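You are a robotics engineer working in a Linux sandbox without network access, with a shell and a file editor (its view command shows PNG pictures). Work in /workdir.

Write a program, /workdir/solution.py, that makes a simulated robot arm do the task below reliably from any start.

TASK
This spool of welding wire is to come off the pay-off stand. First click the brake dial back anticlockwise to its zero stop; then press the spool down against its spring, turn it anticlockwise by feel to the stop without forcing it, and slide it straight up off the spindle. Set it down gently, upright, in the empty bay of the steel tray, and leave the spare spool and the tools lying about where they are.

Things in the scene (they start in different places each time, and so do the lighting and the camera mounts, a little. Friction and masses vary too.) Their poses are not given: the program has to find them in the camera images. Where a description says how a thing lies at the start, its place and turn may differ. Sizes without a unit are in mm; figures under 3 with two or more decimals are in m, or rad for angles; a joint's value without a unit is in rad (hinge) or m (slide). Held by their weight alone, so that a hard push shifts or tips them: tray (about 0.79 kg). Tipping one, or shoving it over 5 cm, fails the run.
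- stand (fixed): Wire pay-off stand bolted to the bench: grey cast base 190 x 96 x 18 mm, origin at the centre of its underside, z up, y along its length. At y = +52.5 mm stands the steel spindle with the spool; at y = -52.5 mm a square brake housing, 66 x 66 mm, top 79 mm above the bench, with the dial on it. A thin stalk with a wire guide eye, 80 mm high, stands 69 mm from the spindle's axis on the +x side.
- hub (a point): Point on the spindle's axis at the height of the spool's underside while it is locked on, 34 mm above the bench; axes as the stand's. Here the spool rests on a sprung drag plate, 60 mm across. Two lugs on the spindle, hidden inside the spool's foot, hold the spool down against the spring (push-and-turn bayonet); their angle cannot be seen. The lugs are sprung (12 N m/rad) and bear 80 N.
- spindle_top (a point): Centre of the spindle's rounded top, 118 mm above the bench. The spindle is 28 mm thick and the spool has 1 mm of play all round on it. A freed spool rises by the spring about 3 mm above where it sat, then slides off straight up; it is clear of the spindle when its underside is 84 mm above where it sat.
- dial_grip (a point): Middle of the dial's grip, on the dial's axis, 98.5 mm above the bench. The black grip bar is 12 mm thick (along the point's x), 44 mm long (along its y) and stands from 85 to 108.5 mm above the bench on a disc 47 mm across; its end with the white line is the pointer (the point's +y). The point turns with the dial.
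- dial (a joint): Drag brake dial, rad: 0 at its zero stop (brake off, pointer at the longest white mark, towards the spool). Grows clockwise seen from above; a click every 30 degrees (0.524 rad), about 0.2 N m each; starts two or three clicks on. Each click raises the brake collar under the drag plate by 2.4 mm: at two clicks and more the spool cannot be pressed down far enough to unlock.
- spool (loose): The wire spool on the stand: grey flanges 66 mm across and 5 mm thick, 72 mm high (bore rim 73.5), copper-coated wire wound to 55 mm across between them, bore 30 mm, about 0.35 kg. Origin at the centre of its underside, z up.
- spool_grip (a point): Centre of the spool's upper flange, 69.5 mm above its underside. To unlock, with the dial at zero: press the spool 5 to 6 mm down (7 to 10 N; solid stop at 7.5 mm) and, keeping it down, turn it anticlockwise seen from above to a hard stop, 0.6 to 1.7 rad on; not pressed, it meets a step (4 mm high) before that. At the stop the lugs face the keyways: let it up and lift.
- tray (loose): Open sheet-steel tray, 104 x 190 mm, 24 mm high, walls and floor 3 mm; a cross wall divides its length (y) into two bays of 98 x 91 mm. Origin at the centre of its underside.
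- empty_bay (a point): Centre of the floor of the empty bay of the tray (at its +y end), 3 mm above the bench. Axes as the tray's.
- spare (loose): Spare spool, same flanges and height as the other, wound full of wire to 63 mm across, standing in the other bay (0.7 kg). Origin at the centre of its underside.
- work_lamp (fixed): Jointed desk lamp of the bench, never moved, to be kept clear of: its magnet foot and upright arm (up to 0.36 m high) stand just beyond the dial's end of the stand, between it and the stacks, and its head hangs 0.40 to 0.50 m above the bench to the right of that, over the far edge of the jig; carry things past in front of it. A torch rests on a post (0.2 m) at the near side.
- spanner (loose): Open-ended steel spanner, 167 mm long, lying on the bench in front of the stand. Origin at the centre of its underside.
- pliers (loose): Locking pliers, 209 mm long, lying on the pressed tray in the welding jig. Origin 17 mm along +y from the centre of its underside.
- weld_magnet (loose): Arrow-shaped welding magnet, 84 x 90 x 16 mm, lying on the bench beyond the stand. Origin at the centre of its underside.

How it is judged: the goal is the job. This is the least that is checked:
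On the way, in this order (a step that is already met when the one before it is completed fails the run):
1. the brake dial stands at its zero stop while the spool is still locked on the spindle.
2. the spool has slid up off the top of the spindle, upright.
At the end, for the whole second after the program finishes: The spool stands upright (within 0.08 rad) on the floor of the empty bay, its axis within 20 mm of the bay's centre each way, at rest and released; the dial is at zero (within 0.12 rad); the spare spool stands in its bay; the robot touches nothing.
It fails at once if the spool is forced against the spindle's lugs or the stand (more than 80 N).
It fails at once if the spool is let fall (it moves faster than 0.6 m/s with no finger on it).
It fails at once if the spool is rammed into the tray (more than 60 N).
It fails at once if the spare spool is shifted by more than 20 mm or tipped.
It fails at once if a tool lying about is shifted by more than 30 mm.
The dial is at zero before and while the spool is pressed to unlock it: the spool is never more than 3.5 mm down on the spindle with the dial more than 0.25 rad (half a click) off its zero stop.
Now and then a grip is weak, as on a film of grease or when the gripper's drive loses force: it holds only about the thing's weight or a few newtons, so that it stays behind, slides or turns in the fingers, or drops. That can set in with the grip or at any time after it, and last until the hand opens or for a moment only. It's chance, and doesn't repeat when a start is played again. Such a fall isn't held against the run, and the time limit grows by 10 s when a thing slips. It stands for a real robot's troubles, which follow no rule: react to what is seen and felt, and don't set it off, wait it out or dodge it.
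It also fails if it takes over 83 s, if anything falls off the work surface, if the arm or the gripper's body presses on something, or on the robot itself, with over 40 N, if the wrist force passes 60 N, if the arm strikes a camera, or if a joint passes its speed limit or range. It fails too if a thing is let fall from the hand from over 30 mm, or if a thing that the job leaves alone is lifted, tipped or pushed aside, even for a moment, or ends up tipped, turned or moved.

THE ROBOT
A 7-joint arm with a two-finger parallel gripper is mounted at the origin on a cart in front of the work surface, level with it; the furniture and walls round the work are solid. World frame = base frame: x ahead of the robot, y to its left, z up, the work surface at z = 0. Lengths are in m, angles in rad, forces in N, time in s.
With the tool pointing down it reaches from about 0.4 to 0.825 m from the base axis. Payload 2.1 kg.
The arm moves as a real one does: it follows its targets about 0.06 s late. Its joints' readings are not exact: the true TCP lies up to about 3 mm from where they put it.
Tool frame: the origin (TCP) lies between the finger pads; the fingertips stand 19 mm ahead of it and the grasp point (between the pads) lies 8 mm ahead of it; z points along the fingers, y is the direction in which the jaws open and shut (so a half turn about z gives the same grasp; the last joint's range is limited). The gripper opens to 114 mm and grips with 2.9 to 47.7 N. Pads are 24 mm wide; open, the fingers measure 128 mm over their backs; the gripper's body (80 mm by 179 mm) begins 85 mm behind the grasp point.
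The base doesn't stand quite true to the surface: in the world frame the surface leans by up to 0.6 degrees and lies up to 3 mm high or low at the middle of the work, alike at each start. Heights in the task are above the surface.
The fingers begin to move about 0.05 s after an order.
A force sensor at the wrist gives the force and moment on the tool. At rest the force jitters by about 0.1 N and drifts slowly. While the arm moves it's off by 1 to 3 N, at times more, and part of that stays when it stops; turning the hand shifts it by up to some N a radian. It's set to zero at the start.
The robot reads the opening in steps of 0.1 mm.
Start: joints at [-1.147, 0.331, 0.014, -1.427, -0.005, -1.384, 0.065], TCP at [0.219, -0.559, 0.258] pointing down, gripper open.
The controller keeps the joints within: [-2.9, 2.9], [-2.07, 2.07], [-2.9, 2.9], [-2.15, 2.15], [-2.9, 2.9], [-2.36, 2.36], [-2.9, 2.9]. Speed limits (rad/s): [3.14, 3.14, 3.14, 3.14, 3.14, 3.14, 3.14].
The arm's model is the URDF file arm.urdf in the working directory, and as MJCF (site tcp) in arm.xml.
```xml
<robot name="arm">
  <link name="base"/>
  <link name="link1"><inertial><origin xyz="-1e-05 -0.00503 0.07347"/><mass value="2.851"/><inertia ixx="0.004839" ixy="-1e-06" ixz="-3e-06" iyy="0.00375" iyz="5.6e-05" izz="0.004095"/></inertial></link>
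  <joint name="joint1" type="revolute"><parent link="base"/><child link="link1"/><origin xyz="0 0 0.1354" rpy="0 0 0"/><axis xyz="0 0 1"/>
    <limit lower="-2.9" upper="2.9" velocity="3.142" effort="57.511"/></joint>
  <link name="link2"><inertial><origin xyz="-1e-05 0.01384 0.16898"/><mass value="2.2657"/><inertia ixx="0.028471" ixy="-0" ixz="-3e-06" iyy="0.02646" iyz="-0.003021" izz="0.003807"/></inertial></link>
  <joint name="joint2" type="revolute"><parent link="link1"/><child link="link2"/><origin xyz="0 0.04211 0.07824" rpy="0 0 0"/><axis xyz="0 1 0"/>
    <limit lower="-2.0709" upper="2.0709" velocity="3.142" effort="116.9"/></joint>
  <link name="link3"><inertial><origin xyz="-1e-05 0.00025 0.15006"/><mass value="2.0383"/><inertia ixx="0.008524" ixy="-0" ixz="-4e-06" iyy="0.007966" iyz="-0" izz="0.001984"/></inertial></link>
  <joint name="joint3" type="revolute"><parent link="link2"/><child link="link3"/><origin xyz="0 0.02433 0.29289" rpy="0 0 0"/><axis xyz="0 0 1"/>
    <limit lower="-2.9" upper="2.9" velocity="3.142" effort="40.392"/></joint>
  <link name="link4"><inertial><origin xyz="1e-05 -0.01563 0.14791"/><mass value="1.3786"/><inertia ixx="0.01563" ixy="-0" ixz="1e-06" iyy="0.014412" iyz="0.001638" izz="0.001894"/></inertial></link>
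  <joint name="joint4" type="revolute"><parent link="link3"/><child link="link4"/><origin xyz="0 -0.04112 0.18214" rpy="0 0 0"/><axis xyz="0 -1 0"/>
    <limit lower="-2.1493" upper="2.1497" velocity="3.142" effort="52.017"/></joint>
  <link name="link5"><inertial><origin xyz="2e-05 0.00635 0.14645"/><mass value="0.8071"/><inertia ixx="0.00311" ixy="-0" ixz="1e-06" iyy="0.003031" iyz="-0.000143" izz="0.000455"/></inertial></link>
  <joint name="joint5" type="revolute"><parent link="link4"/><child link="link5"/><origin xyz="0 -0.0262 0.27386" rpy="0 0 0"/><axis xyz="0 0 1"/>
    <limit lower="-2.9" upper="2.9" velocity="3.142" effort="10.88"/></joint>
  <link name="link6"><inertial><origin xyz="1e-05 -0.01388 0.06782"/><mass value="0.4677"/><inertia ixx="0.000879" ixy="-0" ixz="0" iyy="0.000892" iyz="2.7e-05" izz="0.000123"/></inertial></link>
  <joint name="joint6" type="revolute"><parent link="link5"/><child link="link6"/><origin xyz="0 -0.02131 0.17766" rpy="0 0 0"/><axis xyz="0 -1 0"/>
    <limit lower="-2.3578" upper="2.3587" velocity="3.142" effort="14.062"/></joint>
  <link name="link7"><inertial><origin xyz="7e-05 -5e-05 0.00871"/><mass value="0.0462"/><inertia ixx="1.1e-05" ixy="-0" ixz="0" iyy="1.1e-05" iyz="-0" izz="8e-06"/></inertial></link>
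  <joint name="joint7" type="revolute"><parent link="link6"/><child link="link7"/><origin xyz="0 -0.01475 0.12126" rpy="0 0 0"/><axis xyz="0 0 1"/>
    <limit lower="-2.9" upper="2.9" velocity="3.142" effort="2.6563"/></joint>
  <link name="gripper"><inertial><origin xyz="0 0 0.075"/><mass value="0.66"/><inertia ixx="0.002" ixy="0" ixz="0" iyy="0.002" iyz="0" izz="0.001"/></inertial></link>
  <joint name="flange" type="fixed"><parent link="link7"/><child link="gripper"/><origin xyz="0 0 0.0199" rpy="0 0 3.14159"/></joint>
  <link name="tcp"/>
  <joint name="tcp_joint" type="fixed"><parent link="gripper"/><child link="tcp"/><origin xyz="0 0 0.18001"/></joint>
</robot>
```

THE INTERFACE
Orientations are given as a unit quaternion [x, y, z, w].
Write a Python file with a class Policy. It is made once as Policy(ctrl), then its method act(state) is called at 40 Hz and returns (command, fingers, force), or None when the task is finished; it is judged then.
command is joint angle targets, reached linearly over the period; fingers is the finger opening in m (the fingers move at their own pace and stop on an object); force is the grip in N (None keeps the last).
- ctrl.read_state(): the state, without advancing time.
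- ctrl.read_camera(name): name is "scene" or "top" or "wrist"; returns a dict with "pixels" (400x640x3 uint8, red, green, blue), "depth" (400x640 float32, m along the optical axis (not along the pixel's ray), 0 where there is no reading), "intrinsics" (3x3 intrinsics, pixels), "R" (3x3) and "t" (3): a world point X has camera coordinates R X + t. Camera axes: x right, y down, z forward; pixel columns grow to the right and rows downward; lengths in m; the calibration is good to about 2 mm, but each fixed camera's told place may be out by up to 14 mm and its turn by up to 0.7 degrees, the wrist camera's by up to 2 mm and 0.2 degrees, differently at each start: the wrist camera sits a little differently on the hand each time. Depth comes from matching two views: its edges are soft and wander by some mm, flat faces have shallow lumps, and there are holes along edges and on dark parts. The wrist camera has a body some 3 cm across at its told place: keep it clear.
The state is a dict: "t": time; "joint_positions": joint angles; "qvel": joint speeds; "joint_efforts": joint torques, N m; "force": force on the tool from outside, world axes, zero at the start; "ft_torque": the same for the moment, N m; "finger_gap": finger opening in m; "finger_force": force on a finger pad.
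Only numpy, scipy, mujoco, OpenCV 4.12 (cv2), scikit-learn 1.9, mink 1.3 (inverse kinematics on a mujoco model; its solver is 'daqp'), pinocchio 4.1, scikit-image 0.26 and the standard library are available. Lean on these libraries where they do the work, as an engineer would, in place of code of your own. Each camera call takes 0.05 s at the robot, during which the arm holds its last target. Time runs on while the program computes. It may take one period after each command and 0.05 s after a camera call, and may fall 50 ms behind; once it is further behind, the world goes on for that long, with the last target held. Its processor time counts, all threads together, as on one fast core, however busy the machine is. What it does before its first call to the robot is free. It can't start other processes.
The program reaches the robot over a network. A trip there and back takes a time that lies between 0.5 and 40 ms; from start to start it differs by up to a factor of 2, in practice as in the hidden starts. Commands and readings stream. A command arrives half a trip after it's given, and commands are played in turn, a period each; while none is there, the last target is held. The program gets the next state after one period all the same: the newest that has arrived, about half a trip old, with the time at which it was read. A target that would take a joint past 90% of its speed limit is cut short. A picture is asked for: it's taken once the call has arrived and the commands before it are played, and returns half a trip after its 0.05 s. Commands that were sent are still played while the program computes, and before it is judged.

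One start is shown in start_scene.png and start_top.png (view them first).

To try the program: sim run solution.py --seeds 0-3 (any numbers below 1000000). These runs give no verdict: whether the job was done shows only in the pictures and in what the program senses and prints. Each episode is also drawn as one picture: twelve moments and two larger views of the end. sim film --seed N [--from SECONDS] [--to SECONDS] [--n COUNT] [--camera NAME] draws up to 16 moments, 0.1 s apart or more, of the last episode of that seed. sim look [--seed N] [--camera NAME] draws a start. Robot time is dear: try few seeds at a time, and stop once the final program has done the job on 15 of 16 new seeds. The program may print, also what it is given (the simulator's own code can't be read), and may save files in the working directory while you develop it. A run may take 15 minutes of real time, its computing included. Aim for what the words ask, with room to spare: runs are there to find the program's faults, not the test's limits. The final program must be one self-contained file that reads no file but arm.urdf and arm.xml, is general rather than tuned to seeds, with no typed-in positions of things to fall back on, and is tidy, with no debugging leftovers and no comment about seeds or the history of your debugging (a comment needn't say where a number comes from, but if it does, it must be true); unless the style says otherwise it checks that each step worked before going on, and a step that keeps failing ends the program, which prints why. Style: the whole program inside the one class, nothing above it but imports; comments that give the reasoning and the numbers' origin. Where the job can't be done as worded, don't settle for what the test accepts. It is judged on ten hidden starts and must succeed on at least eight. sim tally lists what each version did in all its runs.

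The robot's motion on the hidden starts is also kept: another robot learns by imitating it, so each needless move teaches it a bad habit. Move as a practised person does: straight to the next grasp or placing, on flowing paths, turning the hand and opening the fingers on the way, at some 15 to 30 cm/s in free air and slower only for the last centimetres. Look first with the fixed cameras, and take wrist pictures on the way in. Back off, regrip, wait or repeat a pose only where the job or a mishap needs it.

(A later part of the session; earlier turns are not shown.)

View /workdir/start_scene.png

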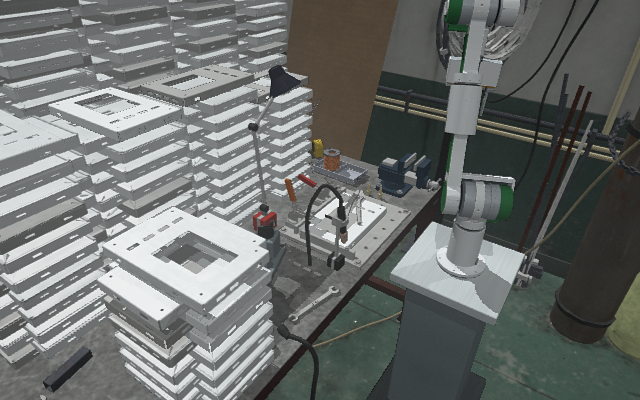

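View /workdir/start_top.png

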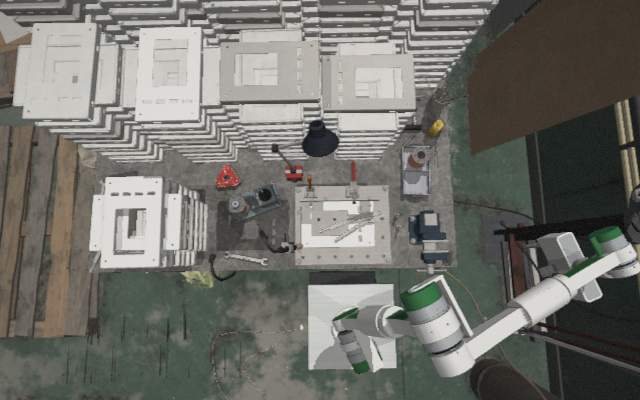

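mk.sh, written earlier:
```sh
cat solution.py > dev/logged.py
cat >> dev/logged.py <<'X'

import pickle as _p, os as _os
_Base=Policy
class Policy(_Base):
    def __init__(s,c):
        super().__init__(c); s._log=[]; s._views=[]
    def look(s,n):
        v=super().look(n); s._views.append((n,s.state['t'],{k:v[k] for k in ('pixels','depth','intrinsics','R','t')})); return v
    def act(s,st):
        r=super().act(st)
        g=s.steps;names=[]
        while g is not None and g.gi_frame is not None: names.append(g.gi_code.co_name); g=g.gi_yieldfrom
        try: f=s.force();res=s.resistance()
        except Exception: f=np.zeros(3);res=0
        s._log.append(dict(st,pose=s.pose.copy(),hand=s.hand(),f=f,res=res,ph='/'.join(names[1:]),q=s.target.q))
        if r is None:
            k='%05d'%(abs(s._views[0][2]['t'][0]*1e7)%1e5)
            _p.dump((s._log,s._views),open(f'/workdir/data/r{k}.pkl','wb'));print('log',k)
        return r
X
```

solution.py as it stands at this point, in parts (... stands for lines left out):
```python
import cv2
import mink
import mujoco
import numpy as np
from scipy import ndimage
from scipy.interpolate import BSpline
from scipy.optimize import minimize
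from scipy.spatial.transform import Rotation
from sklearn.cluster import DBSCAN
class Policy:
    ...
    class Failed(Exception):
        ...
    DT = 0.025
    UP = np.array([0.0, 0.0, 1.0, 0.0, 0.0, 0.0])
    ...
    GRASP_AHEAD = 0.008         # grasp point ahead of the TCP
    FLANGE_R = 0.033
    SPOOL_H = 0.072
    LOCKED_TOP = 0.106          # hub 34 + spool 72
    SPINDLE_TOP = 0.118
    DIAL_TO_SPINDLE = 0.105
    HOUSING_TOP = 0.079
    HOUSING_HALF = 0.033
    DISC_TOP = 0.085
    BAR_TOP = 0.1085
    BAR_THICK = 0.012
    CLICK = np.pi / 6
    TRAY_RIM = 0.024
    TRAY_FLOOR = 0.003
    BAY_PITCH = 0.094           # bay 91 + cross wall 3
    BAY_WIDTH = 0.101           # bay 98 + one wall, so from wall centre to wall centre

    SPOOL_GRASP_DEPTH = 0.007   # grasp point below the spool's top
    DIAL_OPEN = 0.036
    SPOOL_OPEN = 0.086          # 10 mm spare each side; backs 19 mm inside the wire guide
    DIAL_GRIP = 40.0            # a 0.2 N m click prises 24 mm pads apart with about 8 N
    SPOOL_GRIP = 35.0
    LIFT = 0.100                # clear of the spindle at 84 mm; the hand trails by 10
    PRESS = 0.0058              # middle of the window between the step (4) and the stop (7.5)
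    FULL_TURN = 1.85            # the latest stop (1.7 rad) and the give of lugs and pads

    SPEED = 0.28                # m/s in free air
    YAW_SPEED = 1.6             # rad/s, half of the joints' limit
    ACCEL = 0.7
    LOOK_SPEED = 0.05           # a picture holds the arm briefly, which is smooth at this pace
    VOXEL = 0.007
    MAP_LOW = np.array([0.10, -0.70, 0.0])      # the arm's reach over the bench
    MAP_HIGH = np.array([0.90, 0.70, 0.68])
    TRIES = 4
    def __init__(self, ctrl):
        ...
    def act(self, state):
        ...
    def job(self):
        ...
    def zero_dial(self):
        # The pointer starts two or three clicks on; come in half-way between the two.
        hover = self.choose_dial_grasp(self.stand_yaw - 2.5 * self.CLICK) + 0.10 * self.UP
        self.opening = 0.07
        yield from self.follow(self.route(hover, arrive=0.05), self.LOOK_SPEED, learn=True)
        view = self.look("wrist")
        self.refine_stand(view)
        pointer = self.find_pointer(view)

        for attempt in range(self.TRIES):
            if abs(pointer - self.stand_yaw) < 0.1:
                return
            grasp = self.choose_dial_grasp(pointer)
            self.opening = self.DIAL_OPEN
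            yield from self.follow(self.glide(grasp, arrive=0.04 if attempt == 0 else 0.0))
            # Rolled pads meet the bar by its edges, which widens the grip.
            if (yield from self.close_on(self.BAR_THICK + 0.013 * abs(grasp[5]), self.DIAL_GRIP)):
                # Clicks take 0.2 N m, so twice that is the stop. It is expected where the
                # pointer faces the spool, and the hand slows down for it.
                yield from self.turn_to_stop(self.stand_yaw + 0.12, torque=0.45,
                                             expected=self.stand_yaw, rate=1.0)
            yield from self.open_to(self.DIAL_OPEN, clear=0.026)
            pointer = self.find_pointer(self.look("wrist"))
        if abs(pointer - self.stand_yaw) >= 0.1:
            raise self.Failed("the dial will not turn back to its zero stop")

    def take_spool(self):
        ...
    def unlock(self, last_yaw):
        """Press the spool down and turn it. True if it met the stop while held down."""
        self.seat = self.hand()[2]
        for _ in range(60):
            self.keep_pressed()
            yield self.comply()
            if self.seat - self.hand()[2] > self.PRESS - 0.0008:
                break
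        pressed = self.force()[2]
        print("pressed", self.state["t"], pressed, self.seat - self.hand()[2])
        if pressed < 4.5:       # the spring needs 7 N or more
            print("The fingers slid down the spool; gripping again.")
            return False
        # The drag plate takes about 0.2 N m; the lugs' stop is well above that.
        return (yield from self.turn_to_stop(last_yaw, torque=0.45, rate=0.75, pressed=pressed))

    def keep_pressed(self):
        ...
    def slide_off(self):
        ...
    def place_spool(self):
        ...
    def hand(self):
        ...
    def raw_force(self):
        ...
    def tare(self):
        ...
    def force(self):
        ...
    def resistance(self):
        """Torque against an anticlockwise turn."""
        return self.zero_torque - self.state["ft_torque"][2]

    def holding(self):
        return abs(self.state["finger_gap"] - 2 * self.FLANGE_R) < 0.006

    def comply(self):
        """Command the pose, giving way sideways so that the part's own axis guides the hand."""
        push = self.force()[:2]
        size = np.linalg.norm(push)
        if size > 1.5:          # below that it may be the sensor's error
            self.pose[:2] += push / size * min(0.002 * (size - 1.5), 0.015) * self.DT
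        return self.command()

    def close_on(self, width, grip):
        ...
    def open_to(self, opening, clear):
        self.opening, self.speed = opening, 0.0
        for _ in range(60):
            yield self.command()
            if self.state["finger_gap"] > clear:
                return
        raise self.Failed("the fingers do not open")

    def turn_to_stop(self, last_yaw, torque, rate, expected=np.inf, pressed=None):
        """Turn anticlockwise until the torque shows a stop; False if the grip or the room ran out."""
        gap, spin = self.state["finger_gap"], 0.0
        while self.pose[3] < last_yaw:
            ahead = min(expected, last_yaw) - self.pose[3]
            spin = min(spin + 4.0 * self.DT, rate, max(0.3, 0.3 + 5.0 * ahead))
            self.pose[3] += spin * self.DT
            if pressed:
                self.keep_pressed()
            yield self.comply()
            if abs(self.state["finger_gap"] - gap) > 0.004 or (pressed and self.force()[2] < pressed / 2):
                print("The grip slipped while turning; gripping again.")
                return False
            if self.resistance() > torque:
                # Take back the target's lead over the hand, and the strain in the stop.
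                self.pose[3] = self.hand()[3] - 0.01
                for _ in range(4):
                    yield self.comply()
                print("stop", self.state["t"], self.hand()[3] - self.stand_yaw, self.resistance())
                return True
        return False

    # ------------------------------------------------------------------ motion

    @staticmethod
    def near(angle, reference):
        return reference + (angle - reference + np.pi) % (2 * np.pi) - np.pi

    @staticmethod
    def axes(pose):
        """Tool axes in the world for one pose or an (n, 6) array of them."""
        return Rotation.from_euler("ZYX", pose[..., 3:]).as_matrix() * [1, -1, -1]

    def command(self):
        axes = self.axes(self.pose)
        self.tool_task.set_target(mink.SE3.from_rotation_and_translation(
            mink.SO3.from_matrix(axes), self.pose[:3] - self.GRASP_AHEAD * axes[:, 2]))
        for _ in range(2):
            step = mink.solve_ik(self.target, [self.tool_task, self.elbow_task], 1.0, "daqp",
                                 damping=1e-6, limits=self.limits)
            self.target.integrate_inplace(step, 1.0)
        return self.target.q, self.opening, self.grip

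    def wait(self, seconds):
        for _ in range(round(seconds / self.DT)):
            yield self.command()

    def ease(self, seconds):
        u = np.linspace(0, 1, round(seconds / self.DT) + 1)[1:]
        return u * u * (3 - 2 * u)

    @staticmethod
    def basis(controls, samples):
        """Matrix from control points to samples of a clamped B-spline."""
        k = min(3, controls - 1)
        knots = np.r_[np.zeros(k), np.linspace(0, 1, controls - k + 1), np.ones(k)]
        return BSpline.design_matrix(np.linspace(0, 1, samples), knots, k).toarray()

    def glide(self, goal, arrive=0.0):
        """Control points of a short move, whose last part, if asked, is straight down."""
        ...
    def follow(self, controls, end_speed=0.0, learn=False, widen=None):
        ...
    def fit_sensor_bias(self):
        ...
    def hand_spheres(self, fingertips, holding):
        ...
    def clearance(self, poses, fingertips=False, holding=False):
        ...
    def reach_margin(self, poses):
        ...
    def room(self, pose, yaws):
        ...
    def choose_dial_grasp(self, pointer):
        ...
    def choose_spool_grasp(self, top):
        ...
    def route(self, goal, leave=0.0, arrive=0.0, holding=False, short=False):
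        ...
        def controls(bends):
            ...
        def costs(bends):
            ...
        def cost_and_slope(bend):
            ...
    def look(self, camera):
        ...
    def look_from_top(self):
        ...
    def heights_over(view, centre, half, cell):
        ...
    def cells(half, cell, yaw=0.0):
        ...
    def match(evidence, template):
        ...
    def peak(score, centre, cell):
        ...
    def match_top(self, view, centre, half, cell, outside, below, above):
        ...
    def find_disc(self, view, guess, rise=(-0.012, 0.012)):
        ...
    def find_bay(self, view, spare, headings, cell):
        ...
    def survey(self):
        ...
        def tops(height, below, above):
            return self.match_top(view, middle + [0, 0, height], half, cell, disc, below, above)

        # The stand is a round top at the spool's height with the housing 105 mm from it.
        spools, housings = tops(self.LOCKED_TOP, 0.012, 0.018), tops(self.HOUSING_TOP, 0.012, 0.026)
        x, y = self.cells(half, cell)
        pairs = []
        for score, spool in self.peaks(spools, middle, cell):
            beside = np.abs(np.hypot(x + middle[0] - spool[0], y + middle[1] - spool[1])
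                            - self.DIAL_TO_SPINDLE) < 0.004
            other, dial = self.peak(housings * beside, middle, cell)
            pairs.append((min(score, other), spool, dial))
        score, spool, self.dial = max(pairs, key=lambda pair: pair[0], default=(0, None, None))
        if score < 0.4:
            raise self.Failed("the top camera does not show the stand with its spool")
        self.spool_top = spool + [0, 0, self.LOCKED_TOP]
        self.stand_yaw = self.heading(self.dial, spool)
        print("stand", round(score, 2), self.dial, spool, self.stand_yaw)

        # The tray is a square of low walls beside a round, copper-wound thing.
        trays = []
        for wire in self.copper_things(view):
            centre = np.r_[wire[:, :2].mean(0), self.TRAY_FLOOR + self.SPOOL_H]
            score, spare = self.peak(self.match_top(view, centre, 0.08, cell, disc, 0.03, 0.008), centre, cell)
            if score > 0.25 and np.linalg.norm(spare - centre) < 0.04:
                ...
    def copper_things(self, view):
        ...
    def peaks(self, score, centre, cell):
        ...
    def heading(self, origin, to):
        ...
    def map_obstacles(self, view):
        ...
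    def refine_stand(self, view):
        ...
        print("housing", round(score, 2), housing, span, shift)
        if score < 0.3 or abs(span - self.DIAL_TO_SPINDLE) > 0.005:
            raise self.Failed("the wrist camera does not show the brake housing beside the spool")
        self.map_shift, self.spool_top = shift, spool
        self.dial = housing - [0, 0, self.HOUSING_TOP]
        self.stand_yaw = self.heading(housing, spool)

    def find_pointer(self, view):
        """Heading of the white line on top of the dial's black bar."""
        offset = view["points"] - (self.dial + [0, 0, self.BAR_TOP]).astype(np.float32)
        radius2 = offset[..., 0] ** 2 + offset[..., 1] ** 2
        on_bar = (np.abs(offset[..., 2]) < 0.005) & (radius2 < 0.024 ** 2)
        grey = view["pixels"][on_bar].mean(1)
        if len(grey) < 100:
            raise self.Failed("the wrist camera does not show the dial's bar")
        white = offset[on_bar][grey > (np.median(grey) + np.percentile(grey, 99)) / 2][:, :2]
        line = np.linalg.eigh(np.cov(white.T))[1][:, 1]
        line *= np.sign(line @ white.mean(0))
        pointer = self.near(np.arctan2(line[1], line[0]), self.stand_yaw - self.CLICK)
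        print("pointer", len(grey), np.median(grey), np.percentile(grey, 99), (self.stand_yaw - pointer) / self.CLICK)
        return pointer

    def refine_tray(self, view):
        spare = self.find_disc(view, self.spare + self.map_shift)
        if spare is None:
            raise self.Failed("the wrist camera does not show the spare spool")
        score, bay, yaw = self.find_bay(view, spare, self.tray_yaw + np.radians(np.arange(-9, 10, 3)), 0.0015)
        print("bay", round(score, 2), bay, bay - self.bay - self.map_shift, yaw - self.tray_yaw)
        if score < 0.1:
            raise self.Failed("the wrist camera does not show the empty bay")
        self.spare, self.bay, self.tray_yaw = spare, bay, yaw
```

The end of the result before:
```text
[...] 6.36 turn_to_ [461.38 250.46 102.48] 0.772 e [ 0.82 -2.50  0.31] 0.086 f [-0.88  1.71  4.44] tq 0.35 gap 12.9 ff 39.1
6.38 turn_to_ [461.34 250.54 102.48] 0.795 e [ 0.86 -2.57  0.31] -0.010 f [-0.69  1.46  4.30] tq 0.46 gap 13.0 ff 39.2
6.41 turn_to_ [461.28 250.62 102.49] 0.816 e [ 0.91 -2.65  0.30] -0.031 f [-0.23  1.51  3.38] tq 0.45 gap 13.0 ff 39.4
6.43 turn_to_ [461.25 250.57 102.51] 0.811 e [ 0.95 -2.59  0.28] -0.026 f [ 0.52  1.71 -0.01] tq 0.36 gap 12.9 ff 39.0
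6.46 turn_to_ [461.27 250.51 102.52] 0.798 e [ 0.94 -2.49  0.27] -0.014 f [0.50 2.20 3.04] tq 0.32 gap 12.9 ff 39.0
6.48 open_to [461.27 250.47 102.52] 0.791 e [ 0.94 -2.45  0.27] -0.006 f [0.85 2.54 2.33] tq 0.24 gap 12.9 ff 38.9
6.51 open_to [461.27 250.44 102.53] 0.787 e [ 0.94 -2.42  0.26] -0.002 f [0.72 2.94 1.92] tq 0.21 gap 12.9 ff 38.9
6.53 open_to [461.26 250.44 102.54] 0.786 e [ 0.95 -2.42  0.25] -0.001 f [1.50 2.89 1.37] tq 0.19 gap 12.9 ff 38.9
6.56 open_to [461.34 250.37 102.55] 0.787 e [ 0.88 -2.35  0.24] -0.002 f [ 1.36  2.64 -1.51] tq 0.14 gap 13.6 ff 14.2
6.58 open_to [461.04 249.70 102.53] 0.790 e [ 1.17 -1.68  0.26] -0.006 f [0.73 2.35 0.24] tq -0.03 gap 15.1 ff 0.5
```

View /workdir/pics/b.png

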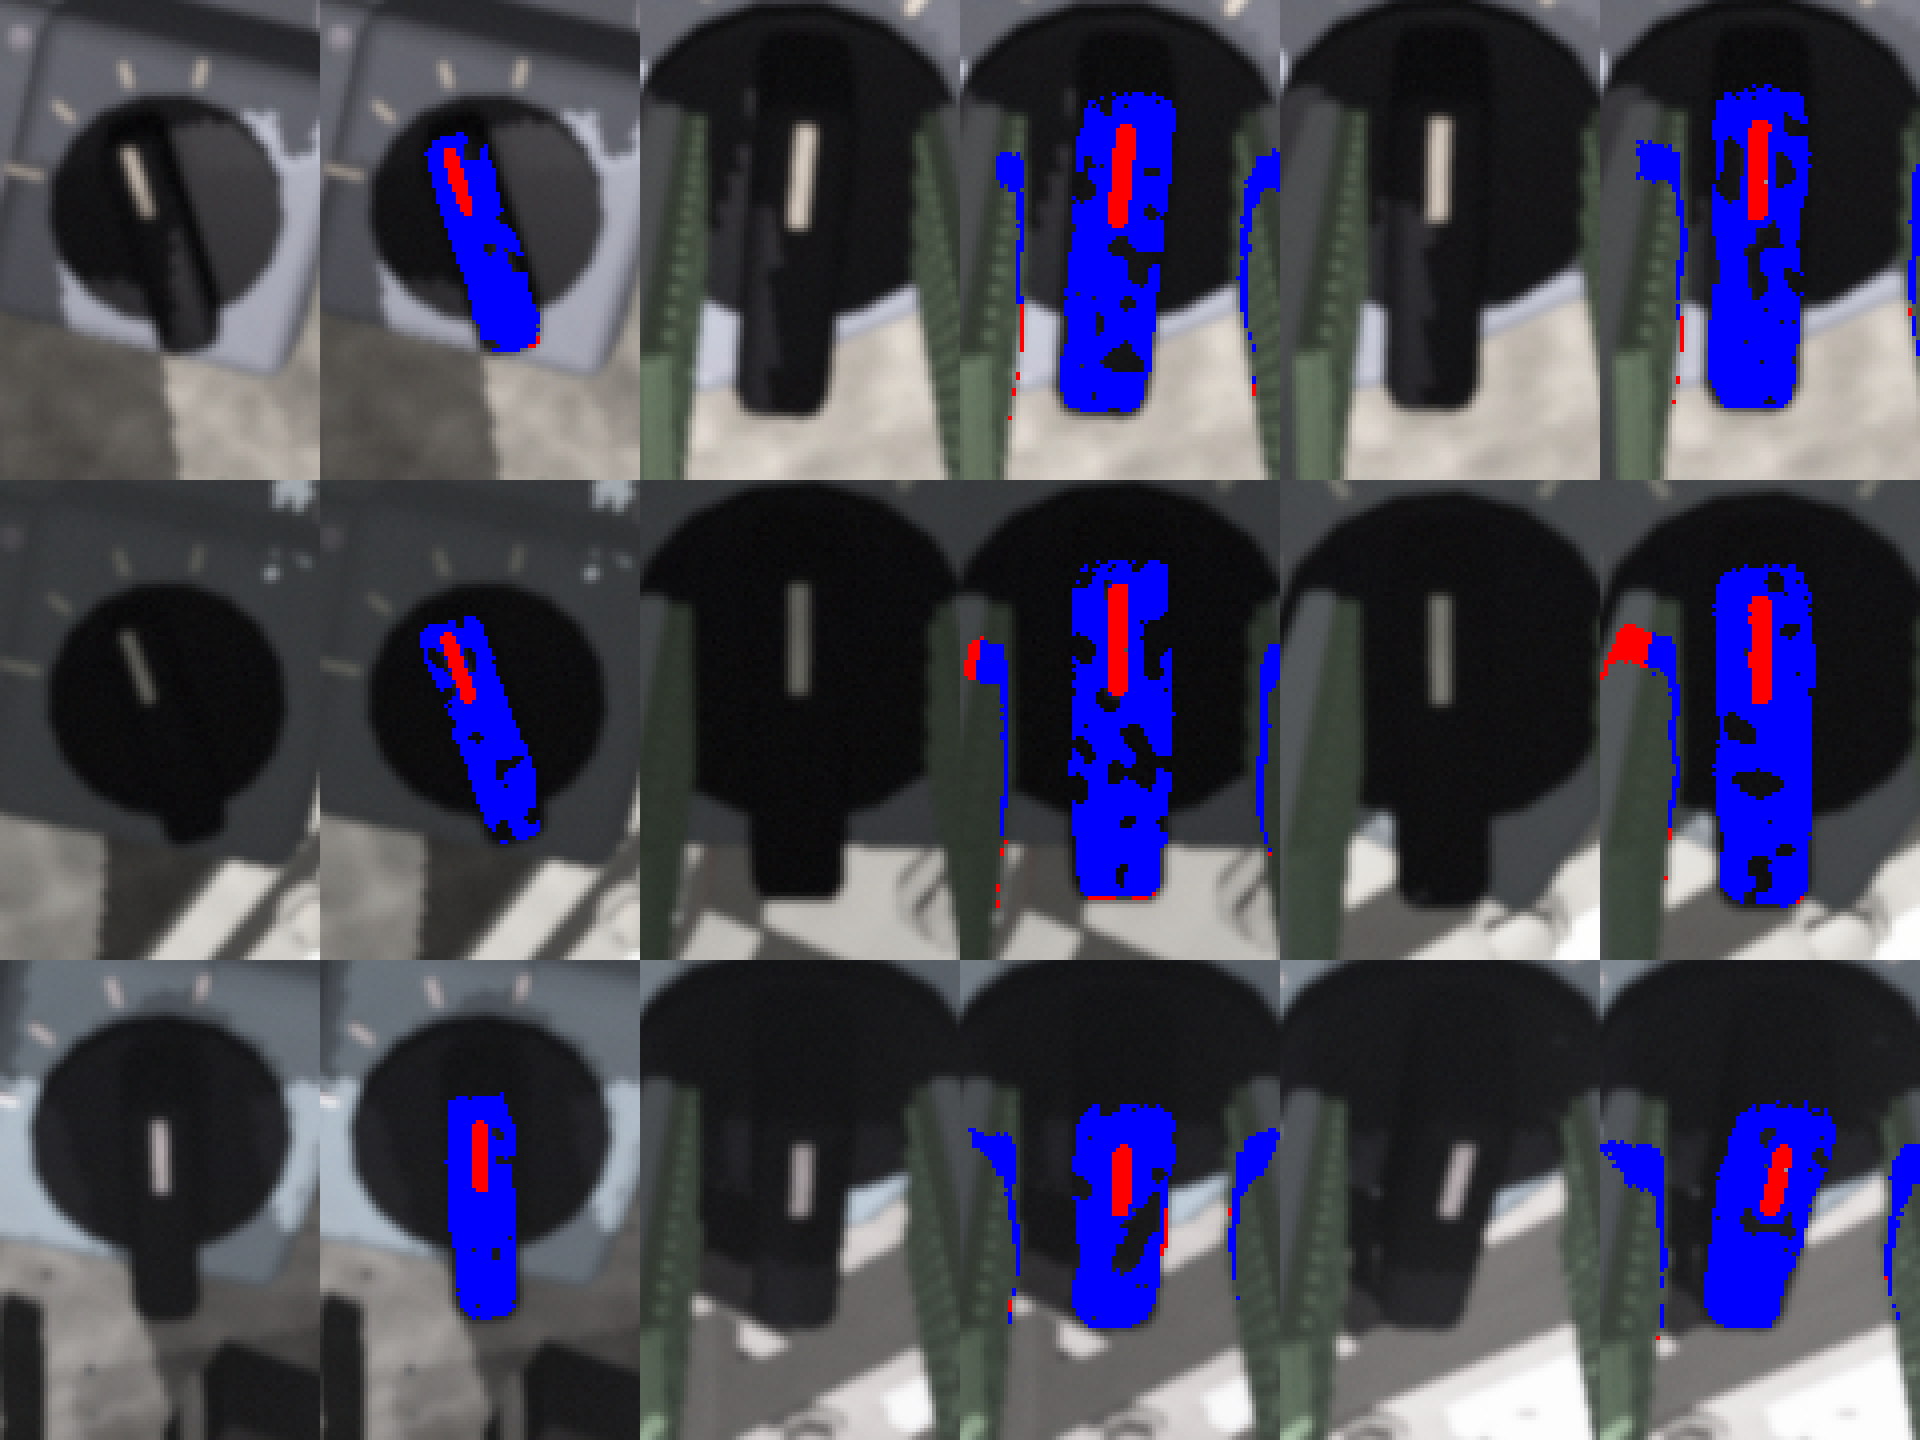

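```bash
cd /workdir; cat > dev/ed.py <<'E'
s=open('solution.py').read()
def R(a,b):
    global s
    assert s.count(a)>=1,a
    s=s.replace(a,b)
def B(a,b,new):
    global s
    i=s.index(a);j=s.index(b,i);s=s[:i]+new+s[j:]
def W(): open('solution.py','w').write(s)
E
cat > dev/ed3.py <<'E'
from ed import *
B("    def find_pointer","    def refine_tray",'''    @staticmethod
    def largest_patch(mask):
        count, labels, stats, _ = cv2.connectedComponentsWithStats(mask.astype(np.uint8))
        return labels == 1 + np.argmax(stats[1:, cv2.CC_STAT_AREA]) if count > 1 else mask > 0

    def find_pointer(self, view):
        """Heading of the white line on top of the dial's black bar."""
        offset = view["points"] - (self.dial + [0, 0, self.BAR_TOP]).astype(np.float32)
        radius2 = offset[..., 0] ** 2 + offset[..., 1] ** 2
        bar = self.largest_patch((np.abs(offset[..., 2]) < 0.005) & (radius2 < 0.024 ** 2))
        if bar.sum() < 150:
            raise self.Failed("the wrist camera does not show the dial's bar")
        grey = cv2.cvtColor(view["pixels"], cv2.COLOR_RGB2GRAY)
        white = self.largest_patch(bar & (grey > np.percentile(grey[bar], [50, 97]).mean()))
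        points = offset[white][:, :2]
        if len(points) < 10:
            raise self.Failed("the wrist camera does not show the dial's white line")
        line = np.linalg.eigh(np.cov(points.T))[1][:, 1]
        line *= np.sign(line @ points.mean(0))
        pointer = self.near(np.arctan2(line[1], line[0]), self.stand_yaw)
        l2 = np.linalg.eigh(np.cov(offset[bar][:, :2].T))[1][:, 1]; l2 *= np.sign(l2 @ line)
        print("pointer", (self.stand_yaw - pointer) / self.CLICK, (self.stand_yaw - self.near(np.arctan2(l2[1], l2[0]), pointer)) / self.CLICK)
        if not -0.5 < (self.stand_yaw - pointer) / self.CLICK < 3.7:
            raise self.Failed("the dial's pointer is seen outside its range")
        return pointer

''')
R('''                # Clicks take 0.2 N m, so twice that is the stop. It is expected where the
                # pointer faces the spool, and the hand slows down for it.
                yield from self.turn_to_stop(self.stand_yaw + 0.12, torque=0.45,
                                             expected=self.stand_yaw, rate=1.0)
''','''                yield from self.turn_dial()
''')
B("    def turn_to_stop","    # ------------------------------------------------------------------ motion",'''    def turn_dial(self):
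        """Click the dial anticlockwise to its stop, which is due where the pointer faces the spool."""
        gap, spin = self.state["finger_gap"], 0.0
        while self.pose[3] < self.stand_yaw + 0.15:
            spin = min(spin + 4.0 * self.DT, 1.0, 0.25 + 5.0 * max(self.stand_yaw - self.pose[3], 0))
            self.pose[3] += spin * self.DT
            yield self.comply(vertically=True)
            if self.state["finger_gap"] > gap + 0.004:
                print("The dial prised the fingers apart; gripping again.")
                break
            # With friction a click takes up to 0.5 N m. Past the last click's crest, 0.26 rad
            # from zero, the dial runs freely, so less than that already shows the stop.
            if self.resistance() > (0.35 if self.hand()[3] > self.stand_yaw - 0.15 else 1.0):
                break
        yield from self.ease_off()

    def turn_spool(self, last_yaw, pressed):
        """Turn the pressed spool anticlockwise. False if the grip or the room ends before the stop."""
        spin = 0.0
        while self.pose[3] < last_yaw:
            spin = min(spin + 4.0 * self.DT, 0.75, 0.25 + 5.0 * (last_yaw - self.pose[3]))
            self.pose[3] += spin * self.DT
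            self.keep_pressed()
            yield self.comply()
            if not self.holding() or self.force()[2] < pressed / 2:
                print("The spool slipped in the fingers while turning; gripping again.")
                return False
            if self.resistance() > 0.45:        # twice the drag plate's friction
                yield from self.ease_off()
                return True
        print("No stop within this stroke; gripping again for another.")
        return False

    def ease_off(self):
        """Take back the target's lead over the hand, so that nothing strains against a stop."""
        self.pose[3] = self.hand()[3] - 0.01
        for _ in range(4):
            yield self.comply()
        print("stop", self.state["t"], self.hand()[3] - self.stand_yaw, self.resistance())

''')
R('''        # The drag plate takes about 0.2 N m; the lugs' stop is well above that.
        return (yield from self.turn_to_stop(last_yaw, torque=0.45, rate=0.75, pressed=pressed))''','''        return (yield from self.turn_spool(last_yaw, pressed))''')
R("def comply(self):","def comply(self, vertically=False):")
R("push = self.force()[:2]","push = self.force() * [1, 1, 0.5 * vertically]")
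R("self.pose[:2] += push","self.pose[:3] += push")
R("if score > 0.25 and np.linalg.norm(spare - centre) < 0.04:","if score > 0.25 and np.linalg.norm(spare - centre) < 0.04 < np.linalg.norm((spare - spool)[:2]):")
R("DIAL_GRIP = 40.0","DIAL_GRIP = 32.0")
R("abs(pointer - self.stand_yaw) < 0.1:","abs(pointer - self.stand_yaw) < 0.09:")
R("abs(pointer - self.stand_yaw) >= 0.1:","abs(pointer - self.stand_yaw) >= 0.09:")
W()
E
python dev/ed3.py; cat > dev/offp.py <<'E'
import sys,glob,pickle,numpy as np
sys.path.insert(0,'.')
from solution import Policy
class C:
    def read_camera(s,n): return s.v
for f in sorted(glob.glob('data/r*.pkl')):
    print('==',f)
    L,V=pickle.load(open(f,'rb'));c=C();p=Policy(c);p.measured.update(L[0]['joint_positions']);c.v=V[0][2];p.survey()
    c.v=V[1][2];p.refine_stand(p.look('wrist'))
    for n,t,c.v in V[1:]:
        l=min(L,key=lambda l:abs(l['t']-t));print('hand',round((p.stand_yaw-l['hand'][3])/p.CLICK,2),end=' ')
        try:p.find_pointer(p.look('wrist'))
        except p.Failed as e:print(e)
E
python dev/offp.py | grep -E '==|hand'
```

```text
== data/r10931.pkl
hand 2.64 pointer 2.468058085799662 2.42527215845889
hand -0.0 pointer 0.009794815871887796 -0.008332005464319465
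hand 3.22 the wrist camera does not show the dial's bar
hand 3.22 the wrist camera does not show the dial's bar
== data/r20803.pkl
hand 2.59 pointer 2.0407346302158356 1.9733710836678369
hand 0.86 pointer 1.0196715142112347 1.053134961293179
hand 0.94 pointer 1.0055264570457556 1.0200888539833555
hand 0.02 pointer 0.03498418201054675 0.05855905431895451
hand 0.01 pointer 0.01161817549777278 0.051457771154189584
== data/r34365.pkl
hand 2.63 pointer 2.0186113672064274 2.0362863763541554
hand 0.01 pointer 0.01744806986592098 0.032488053073426316
hand 2.03 pointer 2.0157408678172475 2.0160107099338096
hand -0.78 pointer -3.6874067611388774 -5.948666126140911
hand 1.76 pointer 1.1805178847814537 0.04012635541888285
== data/r47088.pkl
hand 2.6 pointer 2.542915005598379 2.479804451556591
hand 1.96 pointer 1.9873221261973495 2.0377897123269983
hand 1.75 pointer 2.019710973056924 2.0291126207842085
hand 1.94 pointer 2.032896134929059 2.032638842817959
hand 1.47 pointer 1.9691889367455473 1.8725158378096067
== data/r85172.pkl
hand 2.63 pointer 2.9710986203100704 3.011696955837093
hand 1.85 pointer 1.9983828605112208 2.0148004314406642
hand 1.59 pointer 1.9733279326204058 1.9880443241342338
hand 1.74 pointer 1.9808946552069608 2.0055163801532476
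hand 0.78 pointer 0.9916078942913237 1.0479343001503105
```

```bash
cd /workdir; cat > dev/run.sh <<'E'
sh dev/mk.sh; sim run dev/logged.py --seeds $1 | grep -vE '^ *(trays|stand|bias|route 0.0[23]|disc|housing)|drawn'
E
rm data/r*.pkl; sh dev/run.sh 0-1; sh dev/run.sh 3-5
```

```text
seed 0: ran (24.41 s, 0.55 s of it while the program computed)
  peaks (forces smoothed over 0.04 s; joint_speed as a share of its limit): {'wrist_N': 14.25, 'joint_speed': 0.5}
  printed:
    dial grasp [ 0.467  0.246  0.103  0.376  0.    -0.08 ] 0.017
    pointer 2.981501184264602 3.0103951376785534
    dial grasp [ 0.462  0.247  0.103  0.192  0.    -0.16 ] 0.018
    closed 5.6667 0.013104 31.22912353925699 [ 1.0226181   2.65948167 -0.3374405 ]
    stop 7.7417 0.022837920147499524 0.19656683953230378
    pointer 0.004868906871232553 -0.014060351107122945
    spool grasp [0.023 0.689 2.539 0.   ]
    route 0.001
    closed 10.275 0.064064 35.00087153428467 [-1.16468961  1.07694946  1.1126362 ]
    pressed 10.725 7.958514880110299 0.005105330211240655
    The spool slipped in the fingers while turning; gripping again.
    spool grasp [0.024 1.155 3.005 0.   ]
    closed 15.1333 0.064064 35.00068090186687 [ 0.05151576  0.04214562 -1.5542793 ]
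    pressed 15.8083 10.629245368464106 0.005046586444445
    stop 16.0833 -0.5787509591574231 0.13698802929190518
    route 0.01
    bay 0.34 [ 0.50438875 -0.28946349 -0.00148624] [ 0.0106     -0.0016      0.00020274] 0.0
    touch -0.0016098614673775435
    placed [-0.0014     -0.0014      0.07449892]
    Done at 23.0 s: the dial is at zero and the spool is in its bay.
    log 85172
seed 1: ran (21.33 s, 0.78 s of it while the program computed)
  peaks (forces smoothed over 0.04 s; joint_speed as a share of its limit): {'wrist_N': 9.84, 'joint_speed': 0.61}
  printed:
    dial grasp [0.431 0.369 0.101 0.889 0.    0.   ] 0.021
    route 0.04
    pointer 2.00006626143526 1.9954222174990337
    dial grasp [0.441 0.354 0.1   1.165 0.    0.   ] 0.022
    closed 6.3917 0.011872 31.972097754478455 [ 0.32462548 -0.84161116  0.54342811]
    stop 7.9167 0.009688975429574143 0.10326029596923718
    pointer -0.012053492163899952 -0.021950944308451865
    spool grasp [ 0.02   0.647  2.497 -0.3  ]
    route 0.001
    closed 10.7583 0.064064 35.00084324099589 [-0.64046953  0.92323366  0.94179547]
    pressed 11.1583 7.731050928381741 0.005072540242693685
    stop 12.9833 -0.3964524291809788 0.09238043306606362
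    route 0.017
    bay 0.2 [ 0.54330039 -0.2604212  -0.00077384] [-0.0009     -0.003       0.00046022] 0.0
    touch 0.0004915540977743216
    placed [-0.0007      0.          0.07475662]
    Done at 20.0 s: the dial is at zero and the spool is in its bay.
    log 80293
2 run
seed 3: ran (20.37 s, 0.44 s of it while the program computed)
  peaks (forces smoothed over 0.04 s; joint_speed as a share of its limit): {'wrist_N': 9.55, 'joint_speed': 0.82}
  printed:
    dial grasp [0.443 0.234 0.101 0.663 0.    0.   ] 0.025
    pointer 2.001679799079833 1.957828720885131
    dial grasp [0.45  0.251 0.1   0.994 0.    0.   ] 0.022
    closed 5.6083 0.011872 31.968836188316345 [-1.11827026  1.41798707  2.31247974]
    stop 7.0833 -0.0021146132450011734 0.11351672010361843
    pointer 0.008742223751538875 0.03961021882158782
    spool grasp [ 0.019 -0.274  1.576  0.   ]
    route 0.004
    closed 10.25 0.064064 35.00060579390265 [2.03690584 0.66149352 0.29298324]
    pressed 10.675 8.422113987866023 0.005043231770547357
    stop 12.475 -1.1542925288737909 0.13700253703643936
    route 0.013
    bay 0.33 [ 5.47275268e-01 -2.40570809e-01 -7.39961863e-05] [ 0.0015     -0.0028      0.00072982] -0.05235987755982989
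    touch 0.00016585203235595924
    placed [-0.0007     -0.0007      0.07469831]
    Done at 19.0 s: the dial is at zero and the spool is in its bay.
    log 34365
seed 4: ran (20.74 s, 0.57 s of it while the program computed)
  peaks (forces smoothed over 0.04 s; joint_speed as a share of its limit): {'wrist_N': 9.1, 'joint_speed': 0.77}
  printed:
    dial grasp [0.398 0.312 0.106 0.432 0.5   0.   ] 0.02
    pointer 2.5464908077055144 2.441915480623724
    dial grasp [0.409 0.311 0.102 0.461 0.5   0.   ] 0.019
    closed 5.8833 0.011872 31.87510907649994 [1.09577239 0.16738481 0.89035289]
    stop 7.5333 -0.014613361873711206 0.15020046124136027
    pointer 0.0561405166620981 0.05293067704480208
    spool grasp [ 0.022  0.839  2.689 -0.1  ]
    route -0.0
    closed 10.2333 0.064064 35.000346083252225 [-0.91743621  1.0106722   2.41498872]
    pressed 10.6333 7.78950628549667 0.005119838330658072
    stop 12.3083 0.11279264131953948 0.07907878100743118
    route 0.018
    bay 0.34 [ 0.51750332 -0.31364192 -0.00214817] [ 0.0135     -0.0006      0.00127956] 0.0
    touch -0.00032375929359648725
    placed [ 0.0014     -0.0007      0.07475702]
    Done at 19.4 s: the dial is at zero and the spool is in its bay.
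    log 47088
seed 5: ran (22.52 s, 0.75 s of it while the program computed)
  peaks (forces smoothed over 0.04 s; joint_speed as a share of its limit): {'wrist_N': 10.7, 'joint_speed': 0.75}
  printed:
    dial grasp [0.434 0.351 0.103 0.528 0.    0.08 ] 0.017
    pointer 2.0188285413618963 2.038471149322845
    dial grasp [0.438 0.35  0.1   0.825 0.1   0.   ] 0.016
    closed 6.2583 0.011872 31.988017559051514 [-2.12491281  1.74962555  2.16749923]
    stop 7.7833 0.00822206485135002 0.19507811155951152
    pointer 0.02489512995236918 0.006633248148883441
    spool grasp [ 0.02   0.856  2.398 -0.3  ]
    route 0.002
    closed 10.3833 0.064064 35.00061996281147 [-2.4637101   1.01922573  2.31162486]
    pressed 10.6583 1.473418689328431 0.00518425029791128
    The fingers slid down the spool; gripping again.
    spool grasp [ 0.016  0.862  2.404 -0.3  ]
    closed 11.5167 0.064064 35.00044025480747 [ 0.05499615  0.5367143  -2.1983649 ]
    pressed 12.2417 8.070624836068172 0.005121648331502471
    stop 13.9167 0.03148476959773028 0.08590771111115329
    route 0.011
    bay 0.21 [ 0.50811808 -0.28365606 -0.00074761] [ 0.0091     -0.0014      0.00094694] 0.0
    touch -0.001419818704528994
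    placed [ 0.0014     -0.0014      0.07477782]
    Done at 21.2 s: the dial is at zero and the spool is in its bay.
    log 20803
3 run
```

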